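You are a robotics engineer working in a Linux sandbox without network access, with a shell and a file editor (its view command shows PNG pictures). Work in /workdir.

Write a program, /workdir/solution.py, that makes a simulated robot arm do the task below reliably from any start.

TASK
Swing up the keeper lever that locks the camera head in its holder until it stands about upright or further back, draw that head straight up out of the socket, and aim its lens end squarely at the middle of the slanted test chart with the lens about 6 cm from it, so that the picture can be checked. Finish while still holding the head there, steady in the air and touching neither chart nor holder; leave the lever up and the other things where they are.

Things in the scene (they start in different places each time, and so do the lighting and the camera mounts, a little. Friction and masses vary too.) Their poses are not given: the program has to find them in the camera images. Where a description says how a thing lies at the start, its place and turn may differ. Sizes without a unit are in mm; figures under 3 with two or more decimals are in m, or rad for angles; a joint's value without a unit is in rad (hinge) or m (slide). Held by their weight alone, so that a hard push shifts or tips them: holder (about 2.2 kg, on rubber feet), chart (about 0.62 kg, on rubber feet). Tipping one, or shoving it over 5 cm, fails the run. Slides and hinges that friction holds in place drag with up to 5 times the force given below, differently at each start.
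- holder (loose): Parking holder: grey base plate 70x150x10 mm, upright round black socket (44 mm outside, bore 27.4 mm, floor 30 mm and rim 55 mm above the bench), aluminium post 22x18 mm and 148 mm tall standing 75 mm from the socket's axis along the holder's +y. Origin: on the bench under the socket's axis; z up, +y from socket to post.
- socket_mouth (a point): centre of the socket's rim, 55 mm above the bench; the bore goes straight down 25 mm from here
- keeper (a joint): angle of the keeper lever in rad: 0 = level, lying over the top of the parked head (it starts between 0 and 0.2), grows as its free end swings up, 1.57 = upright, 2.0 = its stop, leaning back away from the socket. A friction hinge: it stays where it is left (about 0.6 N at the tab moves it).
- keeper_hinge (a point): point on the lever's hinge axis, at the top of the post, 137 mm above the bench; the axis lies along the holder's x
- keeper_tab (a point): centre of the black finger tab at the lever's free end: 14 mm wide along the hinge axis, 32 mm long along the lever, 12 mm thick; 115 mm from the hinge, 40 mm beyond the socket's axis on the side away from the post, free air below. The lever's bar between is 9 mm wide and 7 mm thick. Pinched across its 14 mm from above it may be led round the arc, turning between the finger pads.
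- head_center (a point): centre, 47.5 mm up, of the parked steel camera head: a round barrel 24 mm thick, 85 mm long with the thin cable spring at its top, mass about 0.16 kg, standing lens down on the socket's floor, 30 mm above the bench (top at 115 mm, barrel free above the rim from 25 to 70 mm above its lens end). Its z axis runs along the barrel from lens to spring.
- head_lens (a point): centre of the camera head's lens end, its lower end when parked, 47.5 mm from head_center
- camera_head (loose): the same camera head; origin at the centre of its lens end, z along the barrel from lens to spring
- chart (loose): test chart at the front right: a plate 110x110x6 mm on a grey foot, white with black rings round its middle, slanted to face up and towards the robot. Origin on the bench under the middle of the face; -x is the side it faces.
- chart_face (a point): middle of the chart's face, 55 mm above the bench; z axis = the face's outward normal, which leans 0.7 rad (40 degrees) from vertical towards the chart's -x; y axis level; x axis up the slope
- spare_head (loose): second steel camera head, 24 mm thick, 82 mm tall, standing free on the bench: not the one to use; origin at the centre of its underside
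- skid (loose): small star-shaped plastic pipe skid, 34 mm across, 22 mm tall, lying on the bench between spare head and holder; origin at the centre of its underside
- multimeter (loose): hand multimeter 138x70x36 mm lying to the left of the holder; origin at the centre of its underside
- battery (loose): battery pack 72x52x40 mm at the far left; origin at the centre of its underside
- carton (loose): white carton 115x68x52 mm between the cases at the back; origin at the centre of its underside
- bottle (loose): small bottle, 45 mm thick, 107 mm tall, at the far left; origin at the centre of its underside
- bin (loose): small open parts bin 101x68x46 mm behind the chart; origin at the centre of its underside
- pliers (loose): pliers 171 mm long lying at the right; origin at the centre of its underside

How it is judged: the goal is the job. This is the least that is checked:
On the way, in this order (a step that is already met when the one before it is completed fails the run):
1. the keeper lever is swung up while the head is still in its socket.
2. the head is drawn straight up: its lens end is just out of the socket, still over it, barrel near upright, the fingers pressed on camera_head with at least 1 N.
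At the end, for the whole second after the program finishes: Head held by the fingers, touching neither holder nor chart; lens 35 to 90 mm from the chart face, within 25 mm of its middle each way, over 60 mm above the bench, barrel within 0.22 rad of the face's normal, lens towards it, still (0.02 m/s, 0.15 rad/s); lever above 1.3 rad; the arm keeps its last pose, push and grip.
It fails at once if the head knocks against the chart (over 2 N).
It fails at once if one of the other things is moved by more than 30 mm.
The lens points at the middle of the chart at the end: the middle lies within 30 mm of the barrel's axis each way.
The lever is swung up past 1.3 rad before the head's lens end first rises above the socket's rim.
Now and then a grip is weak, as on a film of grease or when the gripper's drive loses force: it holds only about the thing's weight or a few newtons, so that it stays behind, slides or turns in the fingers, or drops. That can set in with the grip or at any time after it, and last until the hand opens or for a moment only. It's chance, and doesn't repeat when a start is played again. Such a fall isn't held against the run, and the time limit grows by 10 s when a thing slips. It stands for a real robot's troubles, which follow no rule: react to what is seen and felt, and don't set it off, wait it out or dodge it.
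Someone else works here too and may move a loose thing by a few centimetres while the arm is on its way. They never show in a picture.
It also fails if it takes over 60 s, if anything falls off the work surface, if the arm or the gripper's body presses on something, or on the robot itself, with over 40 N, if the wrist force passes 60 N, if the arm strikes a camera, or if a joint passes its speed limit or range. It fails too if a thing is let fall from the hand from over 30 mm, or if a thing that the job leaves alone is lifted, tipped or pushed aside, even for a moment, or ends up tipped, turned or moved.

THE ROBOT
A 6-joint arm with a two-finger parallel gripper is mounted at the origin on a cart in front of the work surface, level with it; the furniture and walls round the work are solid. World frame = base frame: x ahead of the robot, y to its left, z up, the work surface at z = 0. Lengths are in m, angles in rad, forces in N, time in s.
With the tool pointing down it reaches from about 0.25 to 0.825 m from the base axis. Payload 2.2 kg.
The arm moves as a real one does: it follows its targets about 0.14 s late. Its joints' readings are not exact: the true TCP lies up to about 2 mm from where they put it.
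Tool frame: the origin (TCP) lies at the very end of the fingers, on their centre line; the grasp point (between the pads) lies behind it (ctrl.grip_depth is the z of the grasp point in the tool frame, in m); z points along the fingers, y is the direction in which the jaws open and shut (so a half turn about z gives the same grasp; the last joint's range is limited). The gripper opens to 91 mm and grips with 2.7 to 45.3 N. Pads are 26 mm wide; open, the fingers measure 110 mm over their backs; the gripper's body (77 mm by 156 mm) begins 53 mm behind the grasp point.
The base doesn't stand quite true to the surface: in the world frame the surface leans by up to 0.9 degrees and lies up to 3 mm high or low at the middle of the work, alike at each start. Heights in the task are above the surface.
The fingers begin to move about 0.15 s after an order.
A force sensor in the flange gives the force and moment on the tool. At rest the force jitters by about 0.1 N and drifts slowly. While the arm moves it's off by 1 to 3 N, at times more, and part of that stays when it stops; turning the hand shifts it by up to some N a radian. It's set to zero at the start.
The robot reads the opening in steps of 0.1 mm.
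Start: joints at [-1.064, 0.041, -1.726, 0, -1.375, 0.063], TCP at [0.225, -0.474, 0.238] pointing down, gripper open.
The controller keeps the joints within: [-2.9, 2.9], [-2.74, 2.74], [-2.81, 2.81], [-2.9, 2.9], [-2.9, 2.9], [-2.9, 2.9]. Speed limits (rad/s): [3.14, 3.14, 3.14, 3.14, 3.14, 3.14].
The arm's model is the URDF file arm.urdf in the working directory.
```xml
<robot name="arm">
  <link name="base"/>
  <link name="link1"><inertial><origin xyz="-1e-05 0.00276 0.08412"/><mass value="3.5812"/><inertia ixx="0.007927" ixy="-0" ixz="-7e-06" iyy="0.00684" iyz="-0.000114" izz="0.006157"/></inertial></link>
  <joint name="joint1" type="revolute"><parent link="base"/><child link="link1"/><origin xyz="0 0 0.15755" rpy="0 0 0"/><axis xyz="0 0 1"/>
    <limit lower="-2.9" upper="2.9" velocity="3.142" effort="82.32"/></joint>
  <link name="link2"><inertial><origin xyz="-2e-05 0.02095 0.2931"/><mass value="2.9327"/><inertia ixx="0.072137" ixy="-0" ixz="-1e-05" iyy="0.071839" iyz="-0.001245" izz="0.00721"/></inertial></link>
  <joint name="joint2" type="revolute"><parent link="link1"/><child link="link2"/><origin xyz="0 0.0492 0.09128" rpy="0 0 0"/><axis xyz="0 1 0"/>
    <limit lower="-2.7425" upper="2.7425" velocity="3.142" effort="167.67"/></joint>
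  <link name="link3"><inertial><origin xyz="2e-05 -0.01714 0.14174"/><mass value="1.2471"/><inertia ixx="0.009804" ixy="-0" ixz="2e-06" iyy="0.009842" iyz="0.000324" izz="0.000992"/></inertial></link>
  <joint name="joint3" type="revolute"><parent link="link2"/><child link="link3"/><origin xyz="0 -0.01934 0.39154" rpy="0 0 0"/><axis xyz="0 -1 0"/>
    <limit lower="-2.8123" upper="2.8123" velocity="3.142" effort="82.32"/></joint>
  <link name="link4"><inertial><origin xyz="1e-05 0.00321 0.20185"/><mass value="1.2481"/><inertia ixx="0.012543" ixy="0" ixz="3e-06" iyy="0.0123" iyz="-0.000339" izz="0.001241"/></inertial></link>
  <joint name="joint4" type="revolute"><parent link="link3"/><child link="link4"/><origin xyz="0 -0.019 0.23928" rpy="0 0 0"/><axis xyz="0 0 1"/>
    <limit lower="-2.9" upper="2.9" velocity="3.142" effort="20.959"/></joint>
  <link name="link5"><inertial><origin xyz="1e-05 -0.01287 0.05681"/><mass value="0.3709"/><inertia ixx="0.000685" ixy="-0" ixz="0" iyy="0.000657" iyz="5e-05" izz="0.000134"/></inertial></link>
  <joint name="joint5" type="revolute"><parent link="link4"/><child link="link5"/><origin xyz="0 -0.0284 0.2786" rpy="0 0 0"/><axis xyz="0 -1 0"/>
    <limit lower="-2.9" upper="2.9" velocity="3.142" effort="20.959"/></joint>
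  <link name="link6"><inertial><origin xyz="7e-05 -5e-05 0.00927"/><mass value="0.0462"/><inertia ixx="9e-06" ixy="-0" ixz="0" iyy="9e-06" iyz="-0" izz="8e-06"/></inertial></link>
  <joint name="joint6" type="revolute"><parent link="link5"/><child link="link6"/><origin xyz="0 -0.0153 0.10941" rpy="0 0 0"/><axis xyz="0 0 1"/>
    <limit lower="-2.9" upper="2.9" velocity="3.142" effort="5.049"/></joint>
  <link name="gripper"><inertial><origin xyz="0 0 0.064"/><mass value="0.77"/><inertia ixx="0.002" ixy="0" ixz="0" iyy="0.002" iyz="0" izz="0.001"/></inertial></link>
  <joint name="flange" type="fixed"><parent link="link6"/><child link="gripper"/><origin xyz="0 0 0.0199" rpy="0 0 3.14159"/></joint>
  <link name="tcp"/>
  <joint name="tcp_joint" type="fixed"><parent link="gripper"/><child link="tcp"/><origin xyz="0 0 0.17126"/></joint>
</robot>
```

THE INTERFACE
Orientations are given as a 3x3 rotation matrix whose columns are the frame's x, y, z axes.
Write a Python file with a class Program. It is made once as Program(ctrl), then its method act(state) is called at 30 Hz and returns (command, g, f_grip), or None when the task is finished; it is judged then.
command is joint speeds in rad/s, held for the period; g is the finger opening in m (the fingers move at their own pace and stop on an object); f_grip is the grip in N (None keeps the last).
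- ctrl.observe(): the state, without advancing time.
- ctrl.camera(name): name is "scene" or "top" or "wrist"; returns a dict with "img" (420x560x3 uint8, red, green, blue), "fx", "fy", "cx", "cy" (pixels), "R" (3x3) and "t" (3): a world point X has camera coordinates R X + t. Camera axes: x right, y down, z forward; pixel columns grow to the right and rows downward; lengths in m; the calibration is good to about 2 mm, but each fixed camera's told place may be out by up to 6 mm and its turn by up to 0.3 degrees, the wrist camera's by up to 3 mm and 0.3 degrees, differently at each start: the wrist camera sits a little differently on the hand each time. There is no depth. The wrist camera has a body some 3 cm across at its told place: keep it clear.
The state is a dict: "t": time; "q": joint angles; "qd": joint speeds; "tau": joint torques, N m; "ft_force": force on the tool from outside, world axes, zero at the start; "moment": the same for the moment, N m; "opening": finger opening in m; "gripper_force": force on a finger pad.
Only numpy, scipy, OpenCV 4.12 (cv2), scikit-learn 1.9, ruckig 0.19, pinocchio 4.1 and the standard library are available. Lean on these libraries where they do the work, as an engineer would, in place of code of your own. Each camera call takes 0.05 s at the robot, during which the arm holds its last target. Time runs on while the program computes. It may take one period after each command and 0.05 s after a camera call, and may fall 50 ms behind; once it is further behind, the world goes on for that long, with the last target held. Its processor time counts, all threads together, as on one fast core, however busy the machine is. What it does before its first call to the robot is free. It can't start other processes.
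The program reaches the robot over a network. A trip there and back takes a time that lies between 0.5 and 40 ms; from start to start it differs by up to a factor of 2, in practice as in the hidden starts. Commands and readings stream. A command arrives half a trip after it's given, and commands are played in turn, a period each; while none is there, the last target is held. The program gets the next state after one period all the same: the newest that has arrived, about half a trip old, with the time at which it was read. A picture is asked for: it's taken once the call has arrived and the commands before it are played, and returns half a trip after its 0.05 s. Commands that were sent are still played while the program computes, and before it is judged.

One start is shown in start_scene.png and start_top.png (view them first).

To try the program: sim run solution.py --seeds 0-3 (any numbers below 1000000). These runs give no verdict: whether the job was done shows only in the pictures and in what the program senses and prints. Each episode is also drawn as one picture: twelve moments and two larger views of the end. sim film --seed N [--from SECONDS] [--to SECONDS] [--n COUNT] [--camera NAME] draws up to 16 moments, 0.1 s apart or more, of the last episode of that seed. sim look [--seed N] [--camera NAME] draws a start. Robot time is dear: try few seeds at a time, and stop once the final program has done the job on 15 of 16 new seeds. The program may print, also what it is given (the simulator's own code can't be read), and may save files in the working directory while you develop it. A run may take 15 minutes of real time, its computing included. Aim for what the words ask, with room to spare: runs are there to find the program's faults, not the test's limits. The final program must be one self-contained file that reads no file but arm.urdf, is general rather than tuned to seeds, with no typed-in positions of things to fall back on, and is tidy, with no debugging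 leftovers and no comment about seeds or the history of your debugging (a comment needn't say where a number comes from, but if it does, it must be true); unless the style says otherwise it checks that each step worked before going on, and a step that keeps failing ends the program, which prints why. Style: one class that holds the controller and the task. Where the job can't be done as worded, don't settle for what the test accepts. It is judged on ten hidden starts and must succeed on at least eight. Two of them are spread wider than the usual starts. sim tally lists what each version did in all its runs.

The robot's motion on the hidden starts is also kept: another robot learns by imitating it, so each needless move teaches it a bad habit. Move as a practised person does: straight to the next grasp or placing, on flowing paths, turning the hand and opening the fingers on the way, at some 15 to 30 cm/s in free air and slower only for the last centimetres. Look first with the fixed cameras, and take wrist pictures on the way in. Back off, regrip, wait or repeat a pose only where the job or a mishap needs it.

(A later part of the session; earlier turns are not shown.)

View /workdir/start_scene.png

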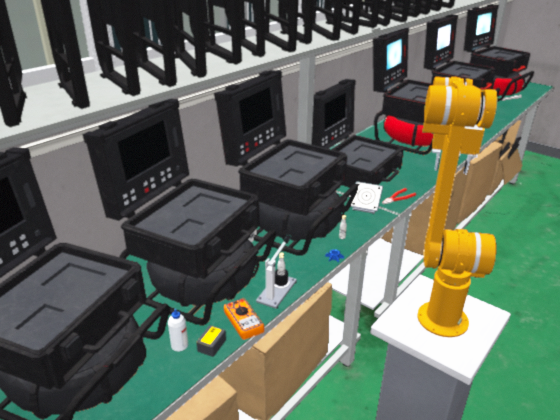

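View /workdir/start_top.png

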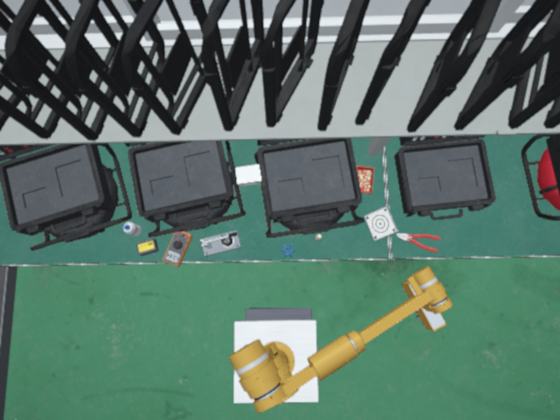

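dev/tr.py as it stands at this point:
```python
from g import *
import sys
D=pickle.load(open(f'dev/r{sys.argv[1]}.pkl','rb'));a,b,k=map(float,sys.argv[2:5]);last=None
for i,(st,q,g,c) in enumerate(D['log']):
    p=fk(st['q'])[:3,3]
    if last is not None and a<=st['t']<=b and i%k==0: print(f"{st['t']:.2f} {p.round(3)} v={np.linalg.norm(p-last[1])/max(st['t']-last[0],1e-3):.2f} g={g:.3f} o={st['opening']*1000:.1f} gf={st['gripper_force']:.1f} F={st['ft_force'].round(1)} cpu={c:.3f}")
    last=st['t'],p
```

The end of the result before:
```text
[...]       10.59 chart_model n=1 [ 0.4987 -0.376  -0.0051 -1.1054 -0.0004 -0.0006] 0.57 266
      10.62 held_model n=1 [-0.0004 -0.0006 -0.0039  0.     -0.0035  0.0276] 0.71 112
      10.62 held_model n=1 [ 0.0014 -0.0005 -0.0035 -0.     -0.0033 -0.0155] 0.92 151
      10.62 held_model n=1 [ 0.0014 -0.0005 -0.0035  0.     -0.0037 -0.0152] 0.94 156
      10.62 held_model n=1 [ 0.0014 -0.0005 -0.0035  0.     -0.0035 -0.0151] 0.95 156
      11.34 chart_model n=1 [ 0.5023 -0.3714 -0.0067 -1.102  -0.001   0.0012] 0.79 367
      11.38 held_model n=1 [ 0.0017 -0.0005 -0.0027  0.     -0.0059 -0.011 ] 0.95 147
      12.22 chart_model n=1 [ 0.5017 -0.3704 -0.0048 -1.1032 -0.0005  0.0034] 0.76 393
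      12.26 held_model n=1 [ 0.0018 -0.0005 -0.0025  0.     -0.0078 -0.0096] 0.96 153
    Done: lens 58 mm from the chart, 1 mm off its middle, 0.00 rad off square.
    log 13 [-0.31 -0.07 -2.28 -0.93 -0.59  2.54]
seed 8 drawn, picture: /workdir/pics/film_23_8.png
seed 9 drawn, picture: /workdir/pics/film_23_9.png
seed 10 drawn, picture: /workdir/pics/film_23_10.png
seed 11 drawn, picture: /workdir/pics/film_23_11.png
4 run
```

View /workdir/pics/film_23_9.png

```bash
cd /workdir; python3 dev/tr.py 12 2 13 2; echo; python3 dev/tr.py 15 8.2 10.3 2
```

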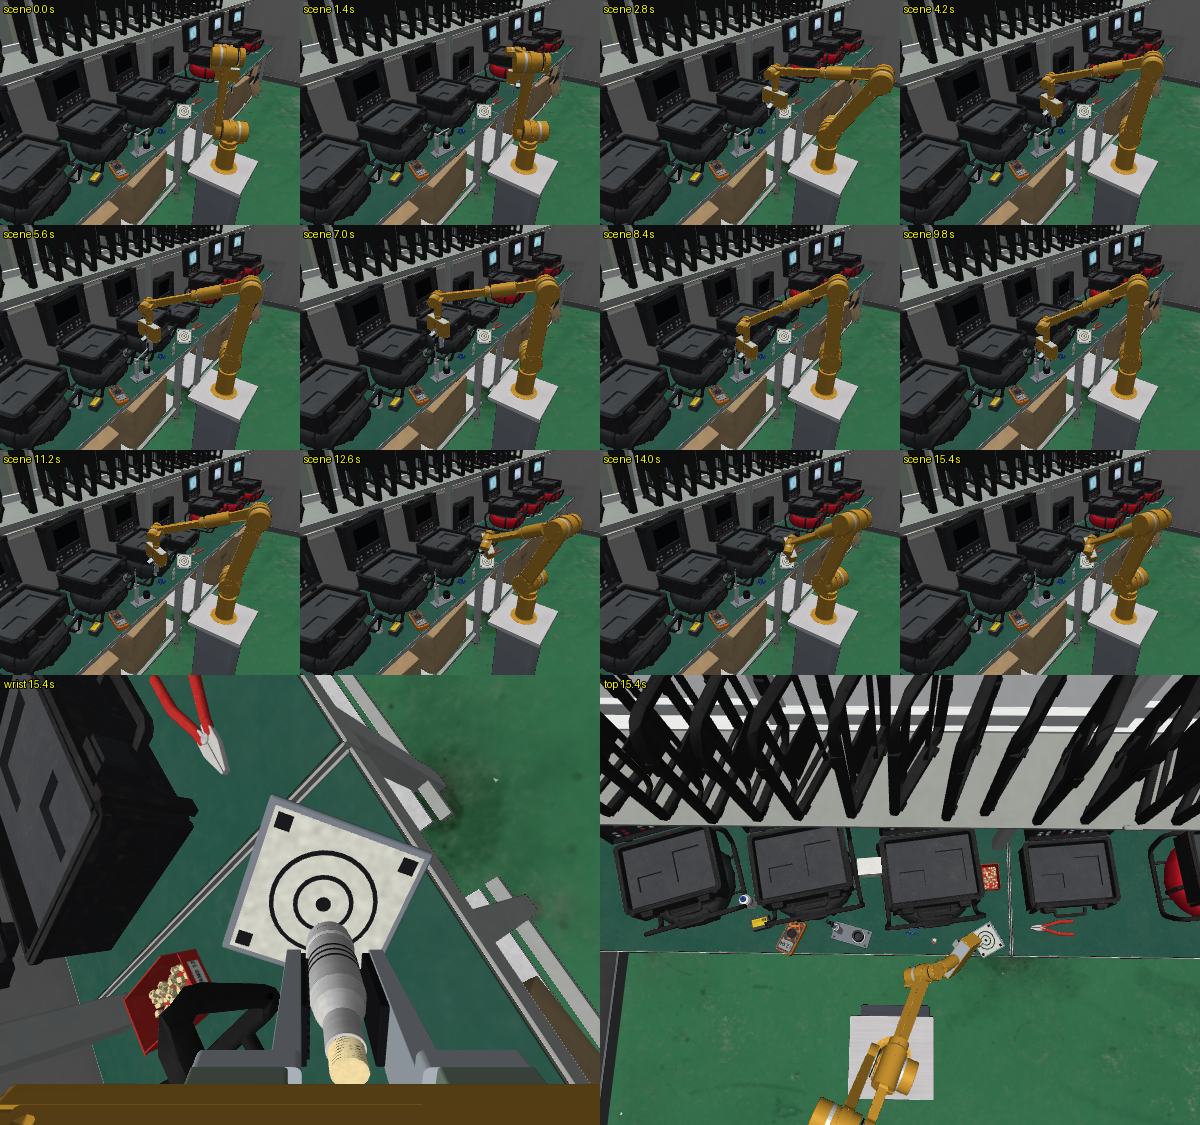

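```text
2.02 [ 0.346 -0.21   0.233] v=0.30 g=0.044 o=44.0 gf=0.0 F=[-0.6  1.1 -1.3] cpu=0.000
2.08 [ 0.355 -0.191  0.233] v=0.30 g=0.044 o=44.0 gf=0.0 F=[ 0.5  1.1 -1.1] cpu=0.000
2.15 [ 0.363 -0.173  0.233] v=0.30 g=0.044 o=44.0 gf=0.0 F=[1.4 0.2 0.3] cpu=0.000
2.22 [ 0.371 -0.155  0.232] v=0.30 g=0.044 o=44.0 gf=0.0 F=[ 1.1 -0.9 -0.5] cpu=0.001
2.28 [ 0.378 -0.136  0.232] v=0.30 g=0.044 o=44.0 gf=0.0 F=[-0.1 -0.1 -0. ] cpu=0.000
2.35 [ 0.384 -0.117  0.231] v=0.30 g=0.044 o=44.0 gf=0.0 F=[1.1 0.  0. ] cpu=0.000
2.42 [ 0.39  -0.099  0.228] v=0.29 g=0.044 o=44.0 gf=0.0 F=[-0.4 -0.  -1. ] cpu=0.000
2.48 [ 0.397 -0.081  0.227] v=0.30 g=0.044 o=44.0 gf=0.0 F=[1.2 0.1 1.1] cpu=0.000
2.55 [ 0.405 -0.063  0.227] v=0.30 g=0.044 o=44.0 gf=0.0 F=[0.6 0.2 1.4] cpu=0.000
2.62 [ 0.413 -0.045  0.227] v=0.30 g=0.044 o=44.0 gf=0.0 F=[ 1.1 -0.3 -0.1] cpu=0.000
2.68 [ 0.422 -0.027  0.226] v=0.29 g=0.044 o=44.0 gf=0.0 F=[ 0.1  0.7 -0.9] cpu=0.000
2.75 [ 0.429 -0.01   0.226] v=0.28 g=0.044 o=44.0 gf=0.0 F=[ 0.4  0.7 -1.9] cpu=0.033
2.87 [0.439 0.013 0.225] v=0.16 g=0.044 o=44.0 gf=0.0 F=[0.7 0.9 0.4] cpu=0.001
2.93 [0.443 0.022 0.225] v=0.14 g=0.044 o=44.0 gf=0.0 F=[ 0.1  0.5 -0.1] cpu=0.000
3.00 [0.447 0.031 0.225] v=0.14 g=0.044 o=44.0 gf=0.0 F=[ 0.5  1.4 -0.5] cpu=0.000
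3.07 [0.452 0.038 0.225] v=0.12 g=0.044 o=44.0 gf=0.0 F=[ 0.1  1.3 -0.3] cpu=0.000
3.13 [0.458 0.042 0.225] v=0.12 g=0.044 o=44.0 gf=0.0 F=[-0.5  0.2 -0.5] cpu=0.000
3.20 [0.466 0.045 0.226] v=0.13 g=0.044 o=44.0 gf=0.0 F=[-0.4  0.5 -0.2] cpu=0.000
3.27 [0.476 0.046 0.226] v=0.15 g=0.044 o=44.0 gf=0.0 F=[-0.1  1.7  0.2] cpu=0.000
3.33 [0.486 0.047 0.226] v=0.17 g=0.044 o=44.0 gf=0.0 F=[-0.3  1.7 -0.3] cpu=0.000
3.40 [0.498 0.047 0.226] v=0.18 g=0.044 o=44.0 gf=0.0 F=[ 0.5  0.9 -0.3] cpu=0.000
3.47 [0.511 0.046 0.225] v=0.18 g=0.044 o=44.0 gf=0.0 F=[ 1.   1.2 -0.2] cpu=0.000
3.53 [0.522 0.046 0.223] v=0.17 g=0.044 o=44.0 gf=0.0 F=[ 0.2  1.1 -0.1] cpu=0.000
3.60 [0.531 0.045 0.218] v=0.15 g=0.044 o=44.0 gf=0.0 F=[0.5 0.9 0.3] cpu=0.000
3.67 [0.538 0.045 0.212] v=0.13 g=0.044 o=44.0 gf=0.0 F=[0.6 0.7 1. ] cpu=0.000
3.73 [0.542 0.044 0.205] v=0.12 g=0.044 o=44.0 gf=0.0 F=[0.8 0.8 0. ] cpu=0.001
3.80 [0.546 0.044 0.199] v=0.10 g=0.044 o=44.0 gf=0.0 F=[0.6 0.4 1.4] cpu=0.040
3.92 [0.548 0.044 0.188] v=0.10 g=0.044 o=44.0 gf=0.0 F=[0.6 0.8 0.4] cpu=0.051
4.04 [0.547 0.043 0.177] v=0.08 g=0.044 o=44.0 gf=0.0 F=[0.7 1.5 0. ] cpu=0.000
4.11 [0.547 0.043 0.171] v=0.09 g=0.044 o=44.0 gf=0.0 F=[1.1 1.7 0.1] cpu=0.000
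4.17 [0.547 0.043 0.164] v=0.11 g=0.044 o=44.0 gf=0.0 F=[0.6 1.1 1.3] cpu=0.000
4.24 [0.546 0.043 0.156] v=0.13 g=0.044 o=44.0 gf=0.0 F=[0.3 1.7 0.8] cpu=0.000
4.31 [0.546 0.043 0.147] v=0.13 g=0.044 o=44.0 gf=0.0 F=[-0.4  1.5  0.7] cpu=0.000
4.38 [0.545 0.043 0.14 ] v=0.11 g=0.000 o=44.0 gf=0.0 F=[ 0.4  1.  -0.4] cpu=0.000
4.44 [0.545 0.043 0.134] v=0.08 g=0.000 o=44.0 gf=0.0 F=[ 0.1  0.2 -0.4] cpu=0.000
4.51 [0.545 0.043 0.131] v=0.04 g=0.000 o=43.5 gf=0.0 F=[0.  0.5 0.1] cpu=0.000
4.58 [0.545 0.043 0.129] v=0.02 g=0.000 o=38.7 gf=0.0 F=[-0.3  0.5  0.3] cpu=0.000
4.64 [0.545 0.043 0.129] v=0.00 g=0.000 o=32.0 gf=0.0 F=[-0.   1.   0.3] cpu=0.000
4.71 [0.546 0.043 0.129] v=0.00 g=0.000 o=24.7 gf=0.0 F=[0.2 0.9 0.1] cpu=0.000
4.78 [0.546 0.043 0.129] v=0.00 g=0.000 o=17.4 gf=0.0 F=[-0.   0.9 -0. ] cpu=0.000
4.84 [0.545 0.043 0.128] v=0.01 g=0.000 o=13.9 gf=12.0 F=[-7.   0.2  3.4] cpu=0.000
4.91 [0.545 0.043 0.128] v=0.00 g=0.000 o=13.9 gf=12.0 F=[-4.6  0.3  3. ] cpu=0.000
4.97 [0.545 0.043 0.128] v=0.00 g=0.000 o=13.9 gf=12.0 F=[-4.8  0.3  3.1] cpu=0.000
5.04 [0.545 0.043 0.128] v=0.00 g=0.000 o=13.9 gf=12.0 F=[-4.9  0.1  3. ] cpu=0.000
5.11 [0.545 0.043 0.128] v=0.00 g=0.000 o=13.9 gf=12.0 F=[-4.7  0.1  2.9] cpu=0.000
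5.17 [0.544 0.043 0.128] v=0.01 g=0.000 o=13.9 gf=12.0 F=[ 1.2  1.7 -1.1] cpu=0.000
5.24 [0.543 0.043 0.13 ] v=0.05 g=0.000 o=13.9 gf=12.0 F=[ 4.8  3.7 -5.2] cpu=0.000
5.31 [0.542 0.043 0.137] v=0.13 g=0.000 o=13.9 gf=12.0 F=[ 5.2  1.6 -5.1] cpu=0.001
5.38 [0.543 0.045 0.148] v=0.19 g=0.000 o=13.9 gf=12.0 F=[ 5.3  0.3 -4.9] cpu=0.001
5.44 [0.544 0.049 0.161] v=0.20 g=0.000 o=13.9 gf=12.0 F=[ 3.5 -1.9 -4.7] cpu=0.000
5.51 [0.544 0.054 0.173] v=0.20 g=0.000 o=13.9 gf=12.0 F=[ 3.3 -1.8 -3.1] cpu=0.000
5.58 [0.544 0.061 0.184] v=0.20 g=0.000 o=13.9 gf=12.0 F=[ 2.3 -2.9 -2. ] cpu=0.000
5.64 [0.544 0.069 0.195] v=0.20 g=0.000 o=14.0 gf=12.0 F=[ 2.1 -3.2 -1.3] cpu=0.000
5.71 [0.544 0.078 0.205] v=0.21 g=0.000 o=14.0 gf=12.0 F=[ 1.9 -4.6 -0.3] cpu=0.000
5.78 [0.544 0.088 0.214] v=0.20 g=0.000 o=14.0 gf=12.0 F=[ 0.9 -4.5  0. ] cpu=0.000
5.84 [0.544 0.1   0.221] v=0.20 g=0.000 o=13.9 gf=12.0 F=[ 0.3 -4.6 -0.2] cpu=0.000
5.91 [0.544 0.112 0.228] v=0.21 g=0.000 o=13.9 gf=12.0 F=[ 0.4 -0.6 -4. ] cpu=0.000
5.97 [0.543 0.124 0.233] v=0.20 g=0.000 o=13.9 gf=12.0 F=[ 0.6 -1.  -4.4] cpu=0.000
6.04 [0.543 0.137 0.236] v=0.19 g=0.000 o=13.9 gf=12.0 F=[ 1.  -0.8 -2. ] cpu=0.000
6.11 [0.543 0.148 0.238] v=0.17 g=0.000 o=14.0 gf=12.0 F=[-0.5 -3.2 -1.3] cpu=0.000
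6.17 [0.543 0.158 0.238] v=0.14 g=0.000 o=14.0 gf=12.0 F=[-1.5 -3.4  0.6] cpu=0.000
6.24 [0.543 0.165 0.238] v=0.10 g=0.044 o=14.0 gf=12.0 F=[-2.4 -2.5  2.1] cpu=0.000
6.31 [0.543 0.17  0.238] v=0.06 g=0.044 o=14.0 gf=12.0 F=[-2.4 -2.6  2.9] cpu=0.000
6.38 [0.543 0.173 0.238] v=0.03 g=0.044 o=14.0 gf=12.0 F=[-2.5 -2.   4.1] cpu=0.000
6.44 [0.543 0.174 0.237] v=0.02 g=0.044 o=16.4 gf=0.0 F=[0.1 0.8 0.2] cpu=0.000
6.51 [0.543 0.174 0.236] v=0.01 g=0.044 o=22.4 gf=0.0 F=[0.4 0.6 0.2] cpu=0.000
6.58 [0.543 0.174 0.236] v=0.00 g=0.044 o=29.6 gf=0.0 F=[0.4 0.6 0.2] cpu=0.000
6.64 [0.543 0.174 0.236] v=0.00 g=0.044 o=37.0 gf=0.0 F=[0.6 0.7 0.2] cpu=0.001
6.71 [0.543 0.174 0.236] v=0.02 g=0.044 o=42.2 gf=0.0 F=[0.6 1.  0.4] cpu=0.000
6.78 [0.545 0.17  0.236] v=0.07 g=0.044 o=43.5 gf=0.0 F=[-0.1  1.5 -0.6] cpu=0.000
6.84 [0.546 0.163 0.237] v=0.12 g=0.044 o=43.9 gf=0.0 F=[0.2 2.2 0.7] cpu=0.001
6.91 [0.546 0.153 0.237] v=0.17 g=0.044 o=44.0 gf=0.0 F=[0.  1.8 0.4] cpu=0.000
6.97 [0.546 0.14  0.237] v=0.20 g=0.044 o=44.0 gf=0.0 F=[0.2 1.1 0.1] cpu=0.000
7.04 [0.546 0.127 0.237] v=0.20 g=0.044 o=44.0 gf=0.0 F=[1.2 2.1 0.1] cpu=0.000
7.11 [0.546 0.114 0.236] v=0.19 g=0.044 o=44.0 gf=0.0 F=[ 0.3  1.2 -0.7] cpu=0.000
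7.17 [0.546 0.103 0.234] v=0.17 g=0.044 o=44.0 gf=0.0 F=[ 0.4  0.9 -0.5] cpu=0.000
7.24 [0.546 0.094 0.23 ] v=0.14 g=0.044 o=44.0 gf=0.0 F=[0.3 0.3 0.3] cpu=0.000
7.31 [0.546 0.088 0.224] v=0.12 g=0.044 o=44.0 gf=0.0 F=[0.9 0.5 0.6] cpu=0.000
7.38 [0.546 0.085 0.216] v=0.12 g=0.044 o=44.0 gf=0.0 F=[0.1 0.9 0.8] cpu=0.000
7.44 [0.546 0.084 0.207] v=0.16 g=0.044 o=44.0 gf=0.0 F=[0.2 1.5 0.3] cpu=0.000
7.51 [0.546 0.083 0.195] v=0.19 g=0.044 o=44.0 gf=0.0 F=[0.4 1.2 1.1] cpu=0.000
7.62 [0.545 0.083 0.172] v=0.19 g=0.044 o=44.0 gf=0.0 F=[0.5 1.  0.2] cpu=0.007
7.74 [0.545 0.083 0.156] v=0.14 g=0.044 o=44.0 gf=0.0 F=[0.6 0.1 0.7] cpu=0.000
7.81 [0.545 0.083 0.148] v=0.12 g=0.044 o=44.0 gf=0.0 F=[0.6 1.3 1. ] cpu=0.000
7.88 [0.546 0.083 0.139] v=0.16 g=0.044 o=44.0 gf=0.0 F=[0.2 0.7 1.1] cpu=0.000
7.94 [0.546 0.083 0.126] v=0.19 g=0.044 o=44.0 gf=0.0 F=[-0.   0.   1.6] cpu=0.000
8.01 [0.546 0.083 0.114] v=0.19 g=0.044 o=44.0 gf=0.0 F=[-0.   0.2 -0.2] cpu=0.000
8.07 [0.545 0.083 0.102] v=0.17 g=0.044 o=44.0 gf=0.0 F=[0.7 1.2 0.1] cpu=0.000
8.14 [0.545 0.083 0.091] v=0.15 g=0.044 o=44.0 gf=0.0 F=[ 0.   2.1 -0.2] cpu=0.000
8.21 [0.545 0.083 0.083] v=0.12 g=0.000 o=44.0 gf=0.0 F=[-0.7  1.1  0.1] cpu=0.000
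8.28 [0.545 0.083 0.077] v=0.08 g=0.000 o=44.0 gf=0.0 F=[0.1 1.  0.1] cpu=0.000
8.34 [0.545 0.083 0.073] v=0.05 g=0.000 o=43.5 gf=0.0 F=[0.3 1.1 0.3] cpu=0.000
8.41 [0.545 0.083 0.071] v=0.02 g=0.000 o=38.7 gf=0.0 F=[-0.1  1.1  0.2] cpu=0.000
8.47 [0.545 0.083 0.071] v=0.01 g=0.000 o=32.0 gf=0.0 F=[0.3 1.1 0.5] cpu=0.000
8.54 [0.545 0.083 0.071] v=0.01 g=0.000 o=24.8 gf=3.3 F=[-6.2  0.9  5.7] cpu=0.000
8.61 [0.545 0.083 0.071] v=0.00 g=0.000 o=23.8 gf=34.9 F=[-9.4  1.1 13.1] cpu=0.000
8.68 [0.545 0.083 0.071] v=0.00 g=0.000 o=23.8 gf=34.9 F=[-9.4  1.2 13. ] cpu=0.000
8.74 [0.545 0.083 0.071] v=0.00 g=0.000 o=23.8 gf=34.9 F=[-9.6  1.  12.9] cpu=0.000
8.81 [0.545 0.083 0.071] v=0.00 g=0.000 o=23.8 gf=34.9 F=[-9.5  1.1 12.8] cpu=0.000
8.88 [0.544 0.083 0.071] v=0.00 g=0.000 o=23.8 gf=34.9 F=[-5.2  1.9  9.7] cpu=0.000
8.94 [0.544 0.083 0.071] v=0.01 g=0.000 o=23.7 gf=34.9 F=[ 0.4  0.9 -2.8] cpu=0.000
9.01 [0.542 0.082 0.074] v=0.06 g=0.000 o=23.7 gf=34.9 F=[ 4.6  4.2 -4.4] cpu=0.000
9.07 [0.542 0.082 0.081] v=0.12 g=0.000 o=23.7 gf=34.9 F=[ 5.8  3.5 -5.6] cpu=0.000
9.14 [0.542 0.082 0.091] v=0.15 g=0.000 o=23.7 gf=34.9 F=[ 4.5  3.7 -3.5] cpu=0.000
9.21 [0.542 0.082 0.102] v=0.17 g=0.000 o=23.7 gf=34.9 F=[-0.3  1.2 -3.2] cpu=0.001
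9.28 [0.542 0.082 0.113] v=0.17 g=0.000 o=23.7 gf=34.9 F=[-0.   0.6 -3.2] cpu=0.003
9.34 [0.542 0.082 0.124] v=0.17 g=0.000 o=23.7 gf=34.9 F=[ 0.5  0.1 -2.8] cpu=0.001
9.41 [0.543 0.082 0.135] v=0.16 g=0.000 o=23.7 gf=34.9 F=[-0.5  0.6 -2.3] cpu=0.000
9.47 [0.543 0.081 0.146] v=0.16 g=0.000 o=23.7 gf=34.9 F=[ 0.1 -0.5 -3.4] cpu=0.001
9.54 [0.543 0.08  0.155] v=0.14 g=0.000 o=23.7 gf=34.9 F=[-0.1  1.9 -2. ] cpu=0.000
9.61 [0.544 0.077 0.164] v=0.13 g=0.000 o=23.7 gf=34.9 F=[ 0.3  2.1 -2. ] cpu=0.000
9.68 [0.544 0.072 0.17 ] v=0.13 g=0.000 o=23.7 gf=34.9 F=[ 0.1  2.  -2.9] cpu=0.000
9.74 [0.545 0.065 0.177] v=0.14 g=0.000 o=23.7 gf=34.9 F=[ 1.6  1.6 -1.1] cpu=0.000
9.81 [0.543 0.056 0.179] v=0.16 g=0.000 o=23.7 gf=34.9 F=[-0.8  1.3 -1.3] cpu=0.000
9.88 [0.54  0.044 0.179] v=0.19 g=0.000 o=23.7 gf=34.9 F=[ 0.2  1.9 -1.6] cpu=0.000
9.94 [0.536 0.03  0.177] v=0.22 g=0.000 o=23.7 gf=34.9 F=[-0.5  1.2 -2.7] cpu=0.001
10.01 [0.533 0.014 0.177] v=0.25 g=0.000 o=23.7 gf=34.9 F=[-0.9  2.4 -3.4] cpu=0.000
10.07 [ 0.53  -0.003  0.177] v=0.26 g=0.000 o=23.7 gf=34.9 F=[-0.1  0.2 -3.1] cpu=0.001
10.14 [ 0.527 -0.02   0.177] v=0.27 g=0.000 o=23.7 gf=34.9 F=[-0.1  1.  -1.5] cpu=0.000
10.21 [ 0.524 -0.038  0.177] v=0.27 g=0.000 o=23.7 gf=34.9 F=[ 0.5  1.8 -2.9] cpu=0.000
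10.28 [ 0.521 -0.055  0.177] v=0.27 g=0.000 o=23.7 gf=34.9 F=[ 0.1  0.9 -1.4] cpu=0.000
10.34 [ 0.517 -0.073  0.177] v=0.27 g=0.000 o=23.7 gf=34.9 F=[ 1.5  1.6 -3.3] cpu=0.000
10.41 [ 0.514 -0.091  0.176] v=0.27 g=0.000 o=23.7 gf=34.9 F=[ 3.1  1.  -3.7] cpu=0.001
10.47 [ 0.511 -0.109  0.176] v=0.27 g=0.000 o=23.7 gf=34.9 F=[ 1.9  0.1 -3.2] cpu=0.000
10.54 [ 0.508 -0.126  0.176] v=0.27 g=0.000 o=23.7 gf=34.9 F=[ 1.8  0.  -3.7] cpu=0.000
10.61 [ 0.504 -0.144  0.176] v=0.27 g=0.000 o=23.7 gf=34.9 F=[ 1.8  0.5 -4. ] cpu=0.001
10.68 [ 0.501 -0.162  0.176] v=0.27 g=0.000 o=23.7 gf=34.9 F=[ 0.6  0.8 -4.2] cpu=0.000
10.74 [ 0.498 -0.18   0.176] v=0.27 g=0.000 o=23.7 gf=34.9 F=[ 1.5  0.2 -1.8] cpu=0.000
10.81 [ 0.495 -0.197  0.176] v=0.27 g=0.000 o=23.7 gf=34.9 F=[ 1.8  0.7 -2. ] cpu=0.000
10.88 [ 0.491 -0.215  0.176] v=0.27 g=0.000 o=23.7 gf=34.9 F=[ 0.4  1.4 -4. ] cpu=0.000
10.94 [ 0.488 -0.233  0.176] v=0.27 g=0.000 o=23.7 gf=34.9 F=[ 2.5  1.6 -3.9] cpu=0.001
11.01 [ 0.485 -0.251  0.176] v=0.27 g=0.000 o=23.7 gf=34.9 F=[ 2.3  2.  -4.8] cpu=0.035
11.12 [ 0.48  -0.277  0.177] v=0.19 g=0.000 o=23.7 gf=34.9 F=[ 2.6  0.7 -3.1] cpu=0.005
11.19 [ 0.478 -0.289  0.178] v=0.19 g=0.000 o=23.7 gf=34.9 F=[ 2.8  1.3 -3.3] cpu=0.000
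11.26 [ 0.476 -0.303  0.179] v=0.21 g=0.000 o=23.7 gf=34.9 F=[ 2.9  0.9 -3.5] cpu=0.000
11.32 [ 0.473 -0.317  0.179] v=0.21 g=0.000 o=23.7 gf=34.9 F=[ 1.6  0.3 -2.9] cpu=0.000
11.39 [ 0.472 -0.33   0.178] v=0.20 g=0.000 o=23.7 gf=34.9 F=[ 2.2  0.8 -3.1] cpu=0.001
11.46 [ 0.47  -0.343  0.176] v=0.18 g=0.000 o=23.7 gf=34.9 F=[ 2.5  0.9 -3.7] cpu=0.000
11.53 [ 0.469 -0.353  0.174] v=0.15 g=0.000 o=23.7 gf=34.9 F=[ 2.1  0.4 -3.5] cpu=0.000
11.59 [ 0.469 -0.361  0.172] v=0.12 g=0.000 o=23.7 gf=34.9 F=[ 2.8 -0.4 -2.3] cpu=0.000
11.66 [ 0.469 -0.367  0.168] v=0.10 g=0.000 o=23.7 gf=34.9 F=[ 2.5  0.6 -3.4] cpu=0.000
11.72 [ 0.469 -0.371  0.163] v=0.10 g=0.000 o=23.7 gf=34.9 F=[ 2.   0.2 -2.5] cpu=0.000
11.79 [ 0.469 -0.374  0.156] v=0.11 g=0.000 o=23.7 gf=34.9 F=[ 2.5  1.  -2.9] cpu=0.039
11.92 [ 0.469 -0.379  0.144] v=0.08 g=0.000 o=23.7 gf=34.9 F=[ 1.9  0.3 -3.7] cpu=0.006
11.98 [ 0.47  -0.382  0.141] v=0.07 g=0.000 o=23.7 gf=34.9 F=[ 2.7  1.  -3.4] cpu=0.000
12.05 [ 0.473 -0.386  0.138] v=0.08 g=0.000 o=23.7 gf=34.9 F=[ 2.5  0.7 -3.7] cpu=0.000
12.12 [ 0.475 -0.389  0.135] v=0.08 g=0.000 o=23.7 gf=34.9 F=[ 2.6  0.7 -2.8] cpu=0.000
12.18 [ 0.477 -0.392  0.132] v=0.06 g=0.000 o=23.7 gf=34.9 F=[ 2.7 -0.1 -3.5] cpu=0.000
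12.25 [ 0.478 -0.393  0.13 ] v=0.04 g=0.000 o=23.7 gf=34.9 F=[ 2.3  0.  -3.3] cpu=0.000
12.32 [ 0.479 -0.393  0.129] v=0.02 g=0.000 o=23.7 gf=34.9 F=[ 2.4 -0.2 -3.7] cpu=0.000
12.38 [ 0.48  -0.394  0.129] v=0.01 g=0.000 o=23.7 gf=34.9 F=[ 2.3  0.3 -3. ] cpu=0.000
12.45 [ 0.48  -0.394  0.129] v=0.01 g=0.000 o=23.7 gf=34.9 F=[ 2.3  0.2 -2.9] cpu=0.000
12.52 [ 0.481 -0.394  0.129] v=0.00 g=0.000 o=23.7 gf=34.9 F=[ 2.3  0.3 -3. ] cpu=0.000
12.58 [ 0.481 -0.394  0.129] v=0.00 g=0.000 o=23.7 gf=34.9 F=[ 2.3  0.5 -3.3] cpu=0.000
12.70 [ 0.481 -0.394  0.129] v=0.00 g=0.000 o=23.7 gf=34.9 F=[ 2.2  0.4 -3.1] cpu=0.008

8.25 [0.452 0.136 0.078] v=0.09 g=0.000 o=44.0 gf=0.0 F=[-0.8 -2.6  0.4] cpu=0.000
8.32 [0.452 0.136 0.074] v=0.05 g=0.000 o=43.5 gf=0.0 F=[-1.8 -2.4  0.1] cpu=0.001
8.38 [0.452 0.136 0.072] v=0.03 g=0.000 o=38.7 gf=0.0 F=[-1.6 -2.2 -0.1] cpu=0.000
8.45 [0.452 0.136 0.071] v=0.01 g=0.000 o=32.0 gf=0.0 F=[-1.6 -2.2 -0.3] cpu=0.000
8.52 [0.452 0.136 0.071] v=0.00 g=0.000 o=24.7 gf=0.6 F=[-5.  -1.8  1.9] cpu=0.000
8.58 [0.452 0.136 0.071] v=0.00 g=0.000 o=23.7 gf=35.0 F=[-2.4 -2.3  1.4] cpu=0.000
8.65 [0.452 0.136 0.071] v=0.00 g=0.000 o=23.7 gf=35.0 F=[-2.5 -2.2  2.1] cpu=0.000
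8.72 [0.452 0.136 0.071] v=0.00 g=0.000 o=23.8 gf=26.2 F=[-2.7 -1.7  1.7] cpu=0.000
8.78 [0.452 0.136 0.071] v=0.00 g=0.000 o=24.2 gf=7.8 F=[-2.1 -2.   0.8] cpu=0.000
8.85 [0.452 0.136 0.071] v=0.00 g=0.000 o=24.2 gf=7.2 F=[-2.  -1.9  0.7] cpu=0.000
8.92 [0.452 0.136 0.071] v=0.00 g=0.000 o=24.2 gf=7.2 F=[-2.1 -2.   0.8] cpu=0.000
8.98 [0.452 0.136 0.071] v=0.00 g=0.044 o=24.2 gf=7.2 F=[-2.  -2.   0.6] cpu=0.000
9.05 [0.452 0.136 0.071] v=0.00 g=0.044 o=24.2 gf=7.2 F=[-1.9 -2.   0.5] cpu=0.000
9.12 [0.452 0.136 0.071] v=0.00 g=0.044 o=24.2 gf=7.2 F=[-2.1 -1.9  0.8] cpu=0.000
9.18 [0.452 0.136 0.071] v=0.00 g=0.044 o=26.5 gf=0.0 F=[-1.7 -2.   0.2] cpu=0.000
9.25 [0.452 0.136 0.071] v=0.00 g=0.044 o=32.7 gf=0.0 F=[-1.7 -2.2  0.2] cpu=0.001
9.32 [0.452 0.136 0.071] v=0.00 g=0.000 o=39.7 gf=0.0 F=[-1.6 -1.9  0.2] cpu=0.000
9.38 [0.452 0.136 0.071] v=0.00 g=0.000 o=42.9 gf=0.0 F=[-1.7 -2.2  0.3] cpu=0.000
9.45 [0.452 0.136 0.071] v=0.00 g=0.000 o=43.3 gf=0.0 F=[-1.7 -2.1  0.1] cpu=0.000
9.52 [0.452 0.136 0.071] v=0.00 g=0.000 o=38.7 gf=0.0 F=[-1.8 -2.1  0.3] cpu=0.000
9.58 [0.452 0.136 0.071] v=0.00 g=0.000 o=32.0 gf=0.0 F=[-1.7 -2.3  0.2] cpu=0.001
9.65 [0.452 0.136 0.071] v=0.00 g=0.000 o=24.7 gf=0.0 F=[-1.5 -2.2 -0.1] cpu=0.000
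9.72 [0.452 0.136 0.071] v=0.00 g=0.000 o=23.7 gf=35.0 F=[-2.3 -1.9  0.6] cpu=0.000
9.78 [0.452 0.136 0.071] v=0.00 g=0.000 o=23.7 gf=35.0 F=[-2.5 -2.1  0.6] cpu=0.000
9.85 [0.452 0.136 0.071] v=0.00 g=0.000 o=23.7 gf=35.0 F=[-2.1 -2.2  0.7] cpu=0.000
9.92 [0.452 0.136 0.071] v=0.00 g=0.000 o=23.7 gf=35.0 F=[-2.3 -2.1  0.5] cpu=0.000
9.98 [0.452 0.136 0.071] v=0.00 g=0.000 o=23.7 gf=35.0 F=[-2.4 -1.8  0.6] cpu=0.000
10.05 [0.452 0.136 0.071] v=0.01 g=0.000 o=23.7 gf=35.0 F=[-1.2 -1.9 -2. ] cpu=0.000
10.12 [0.45  0.136 0.073] v=0.04 g=0.000 o=23.7 gf=35.0 F=[ 3.5 -0.6 -4.1] cpu=0.000
10.18 [0.45  0.136 0.078] v=0.10 g=0.000 o=23.7 gf=35.0 F=[ 5.6  1.1 -5.5] cpu=0.000
10.25 [0.45  0.136 0.086] v=0.13 g=0.000 o=23.7 gf=35.0 F=[ 4.5  0.  -5.1] cpu=0.000
```

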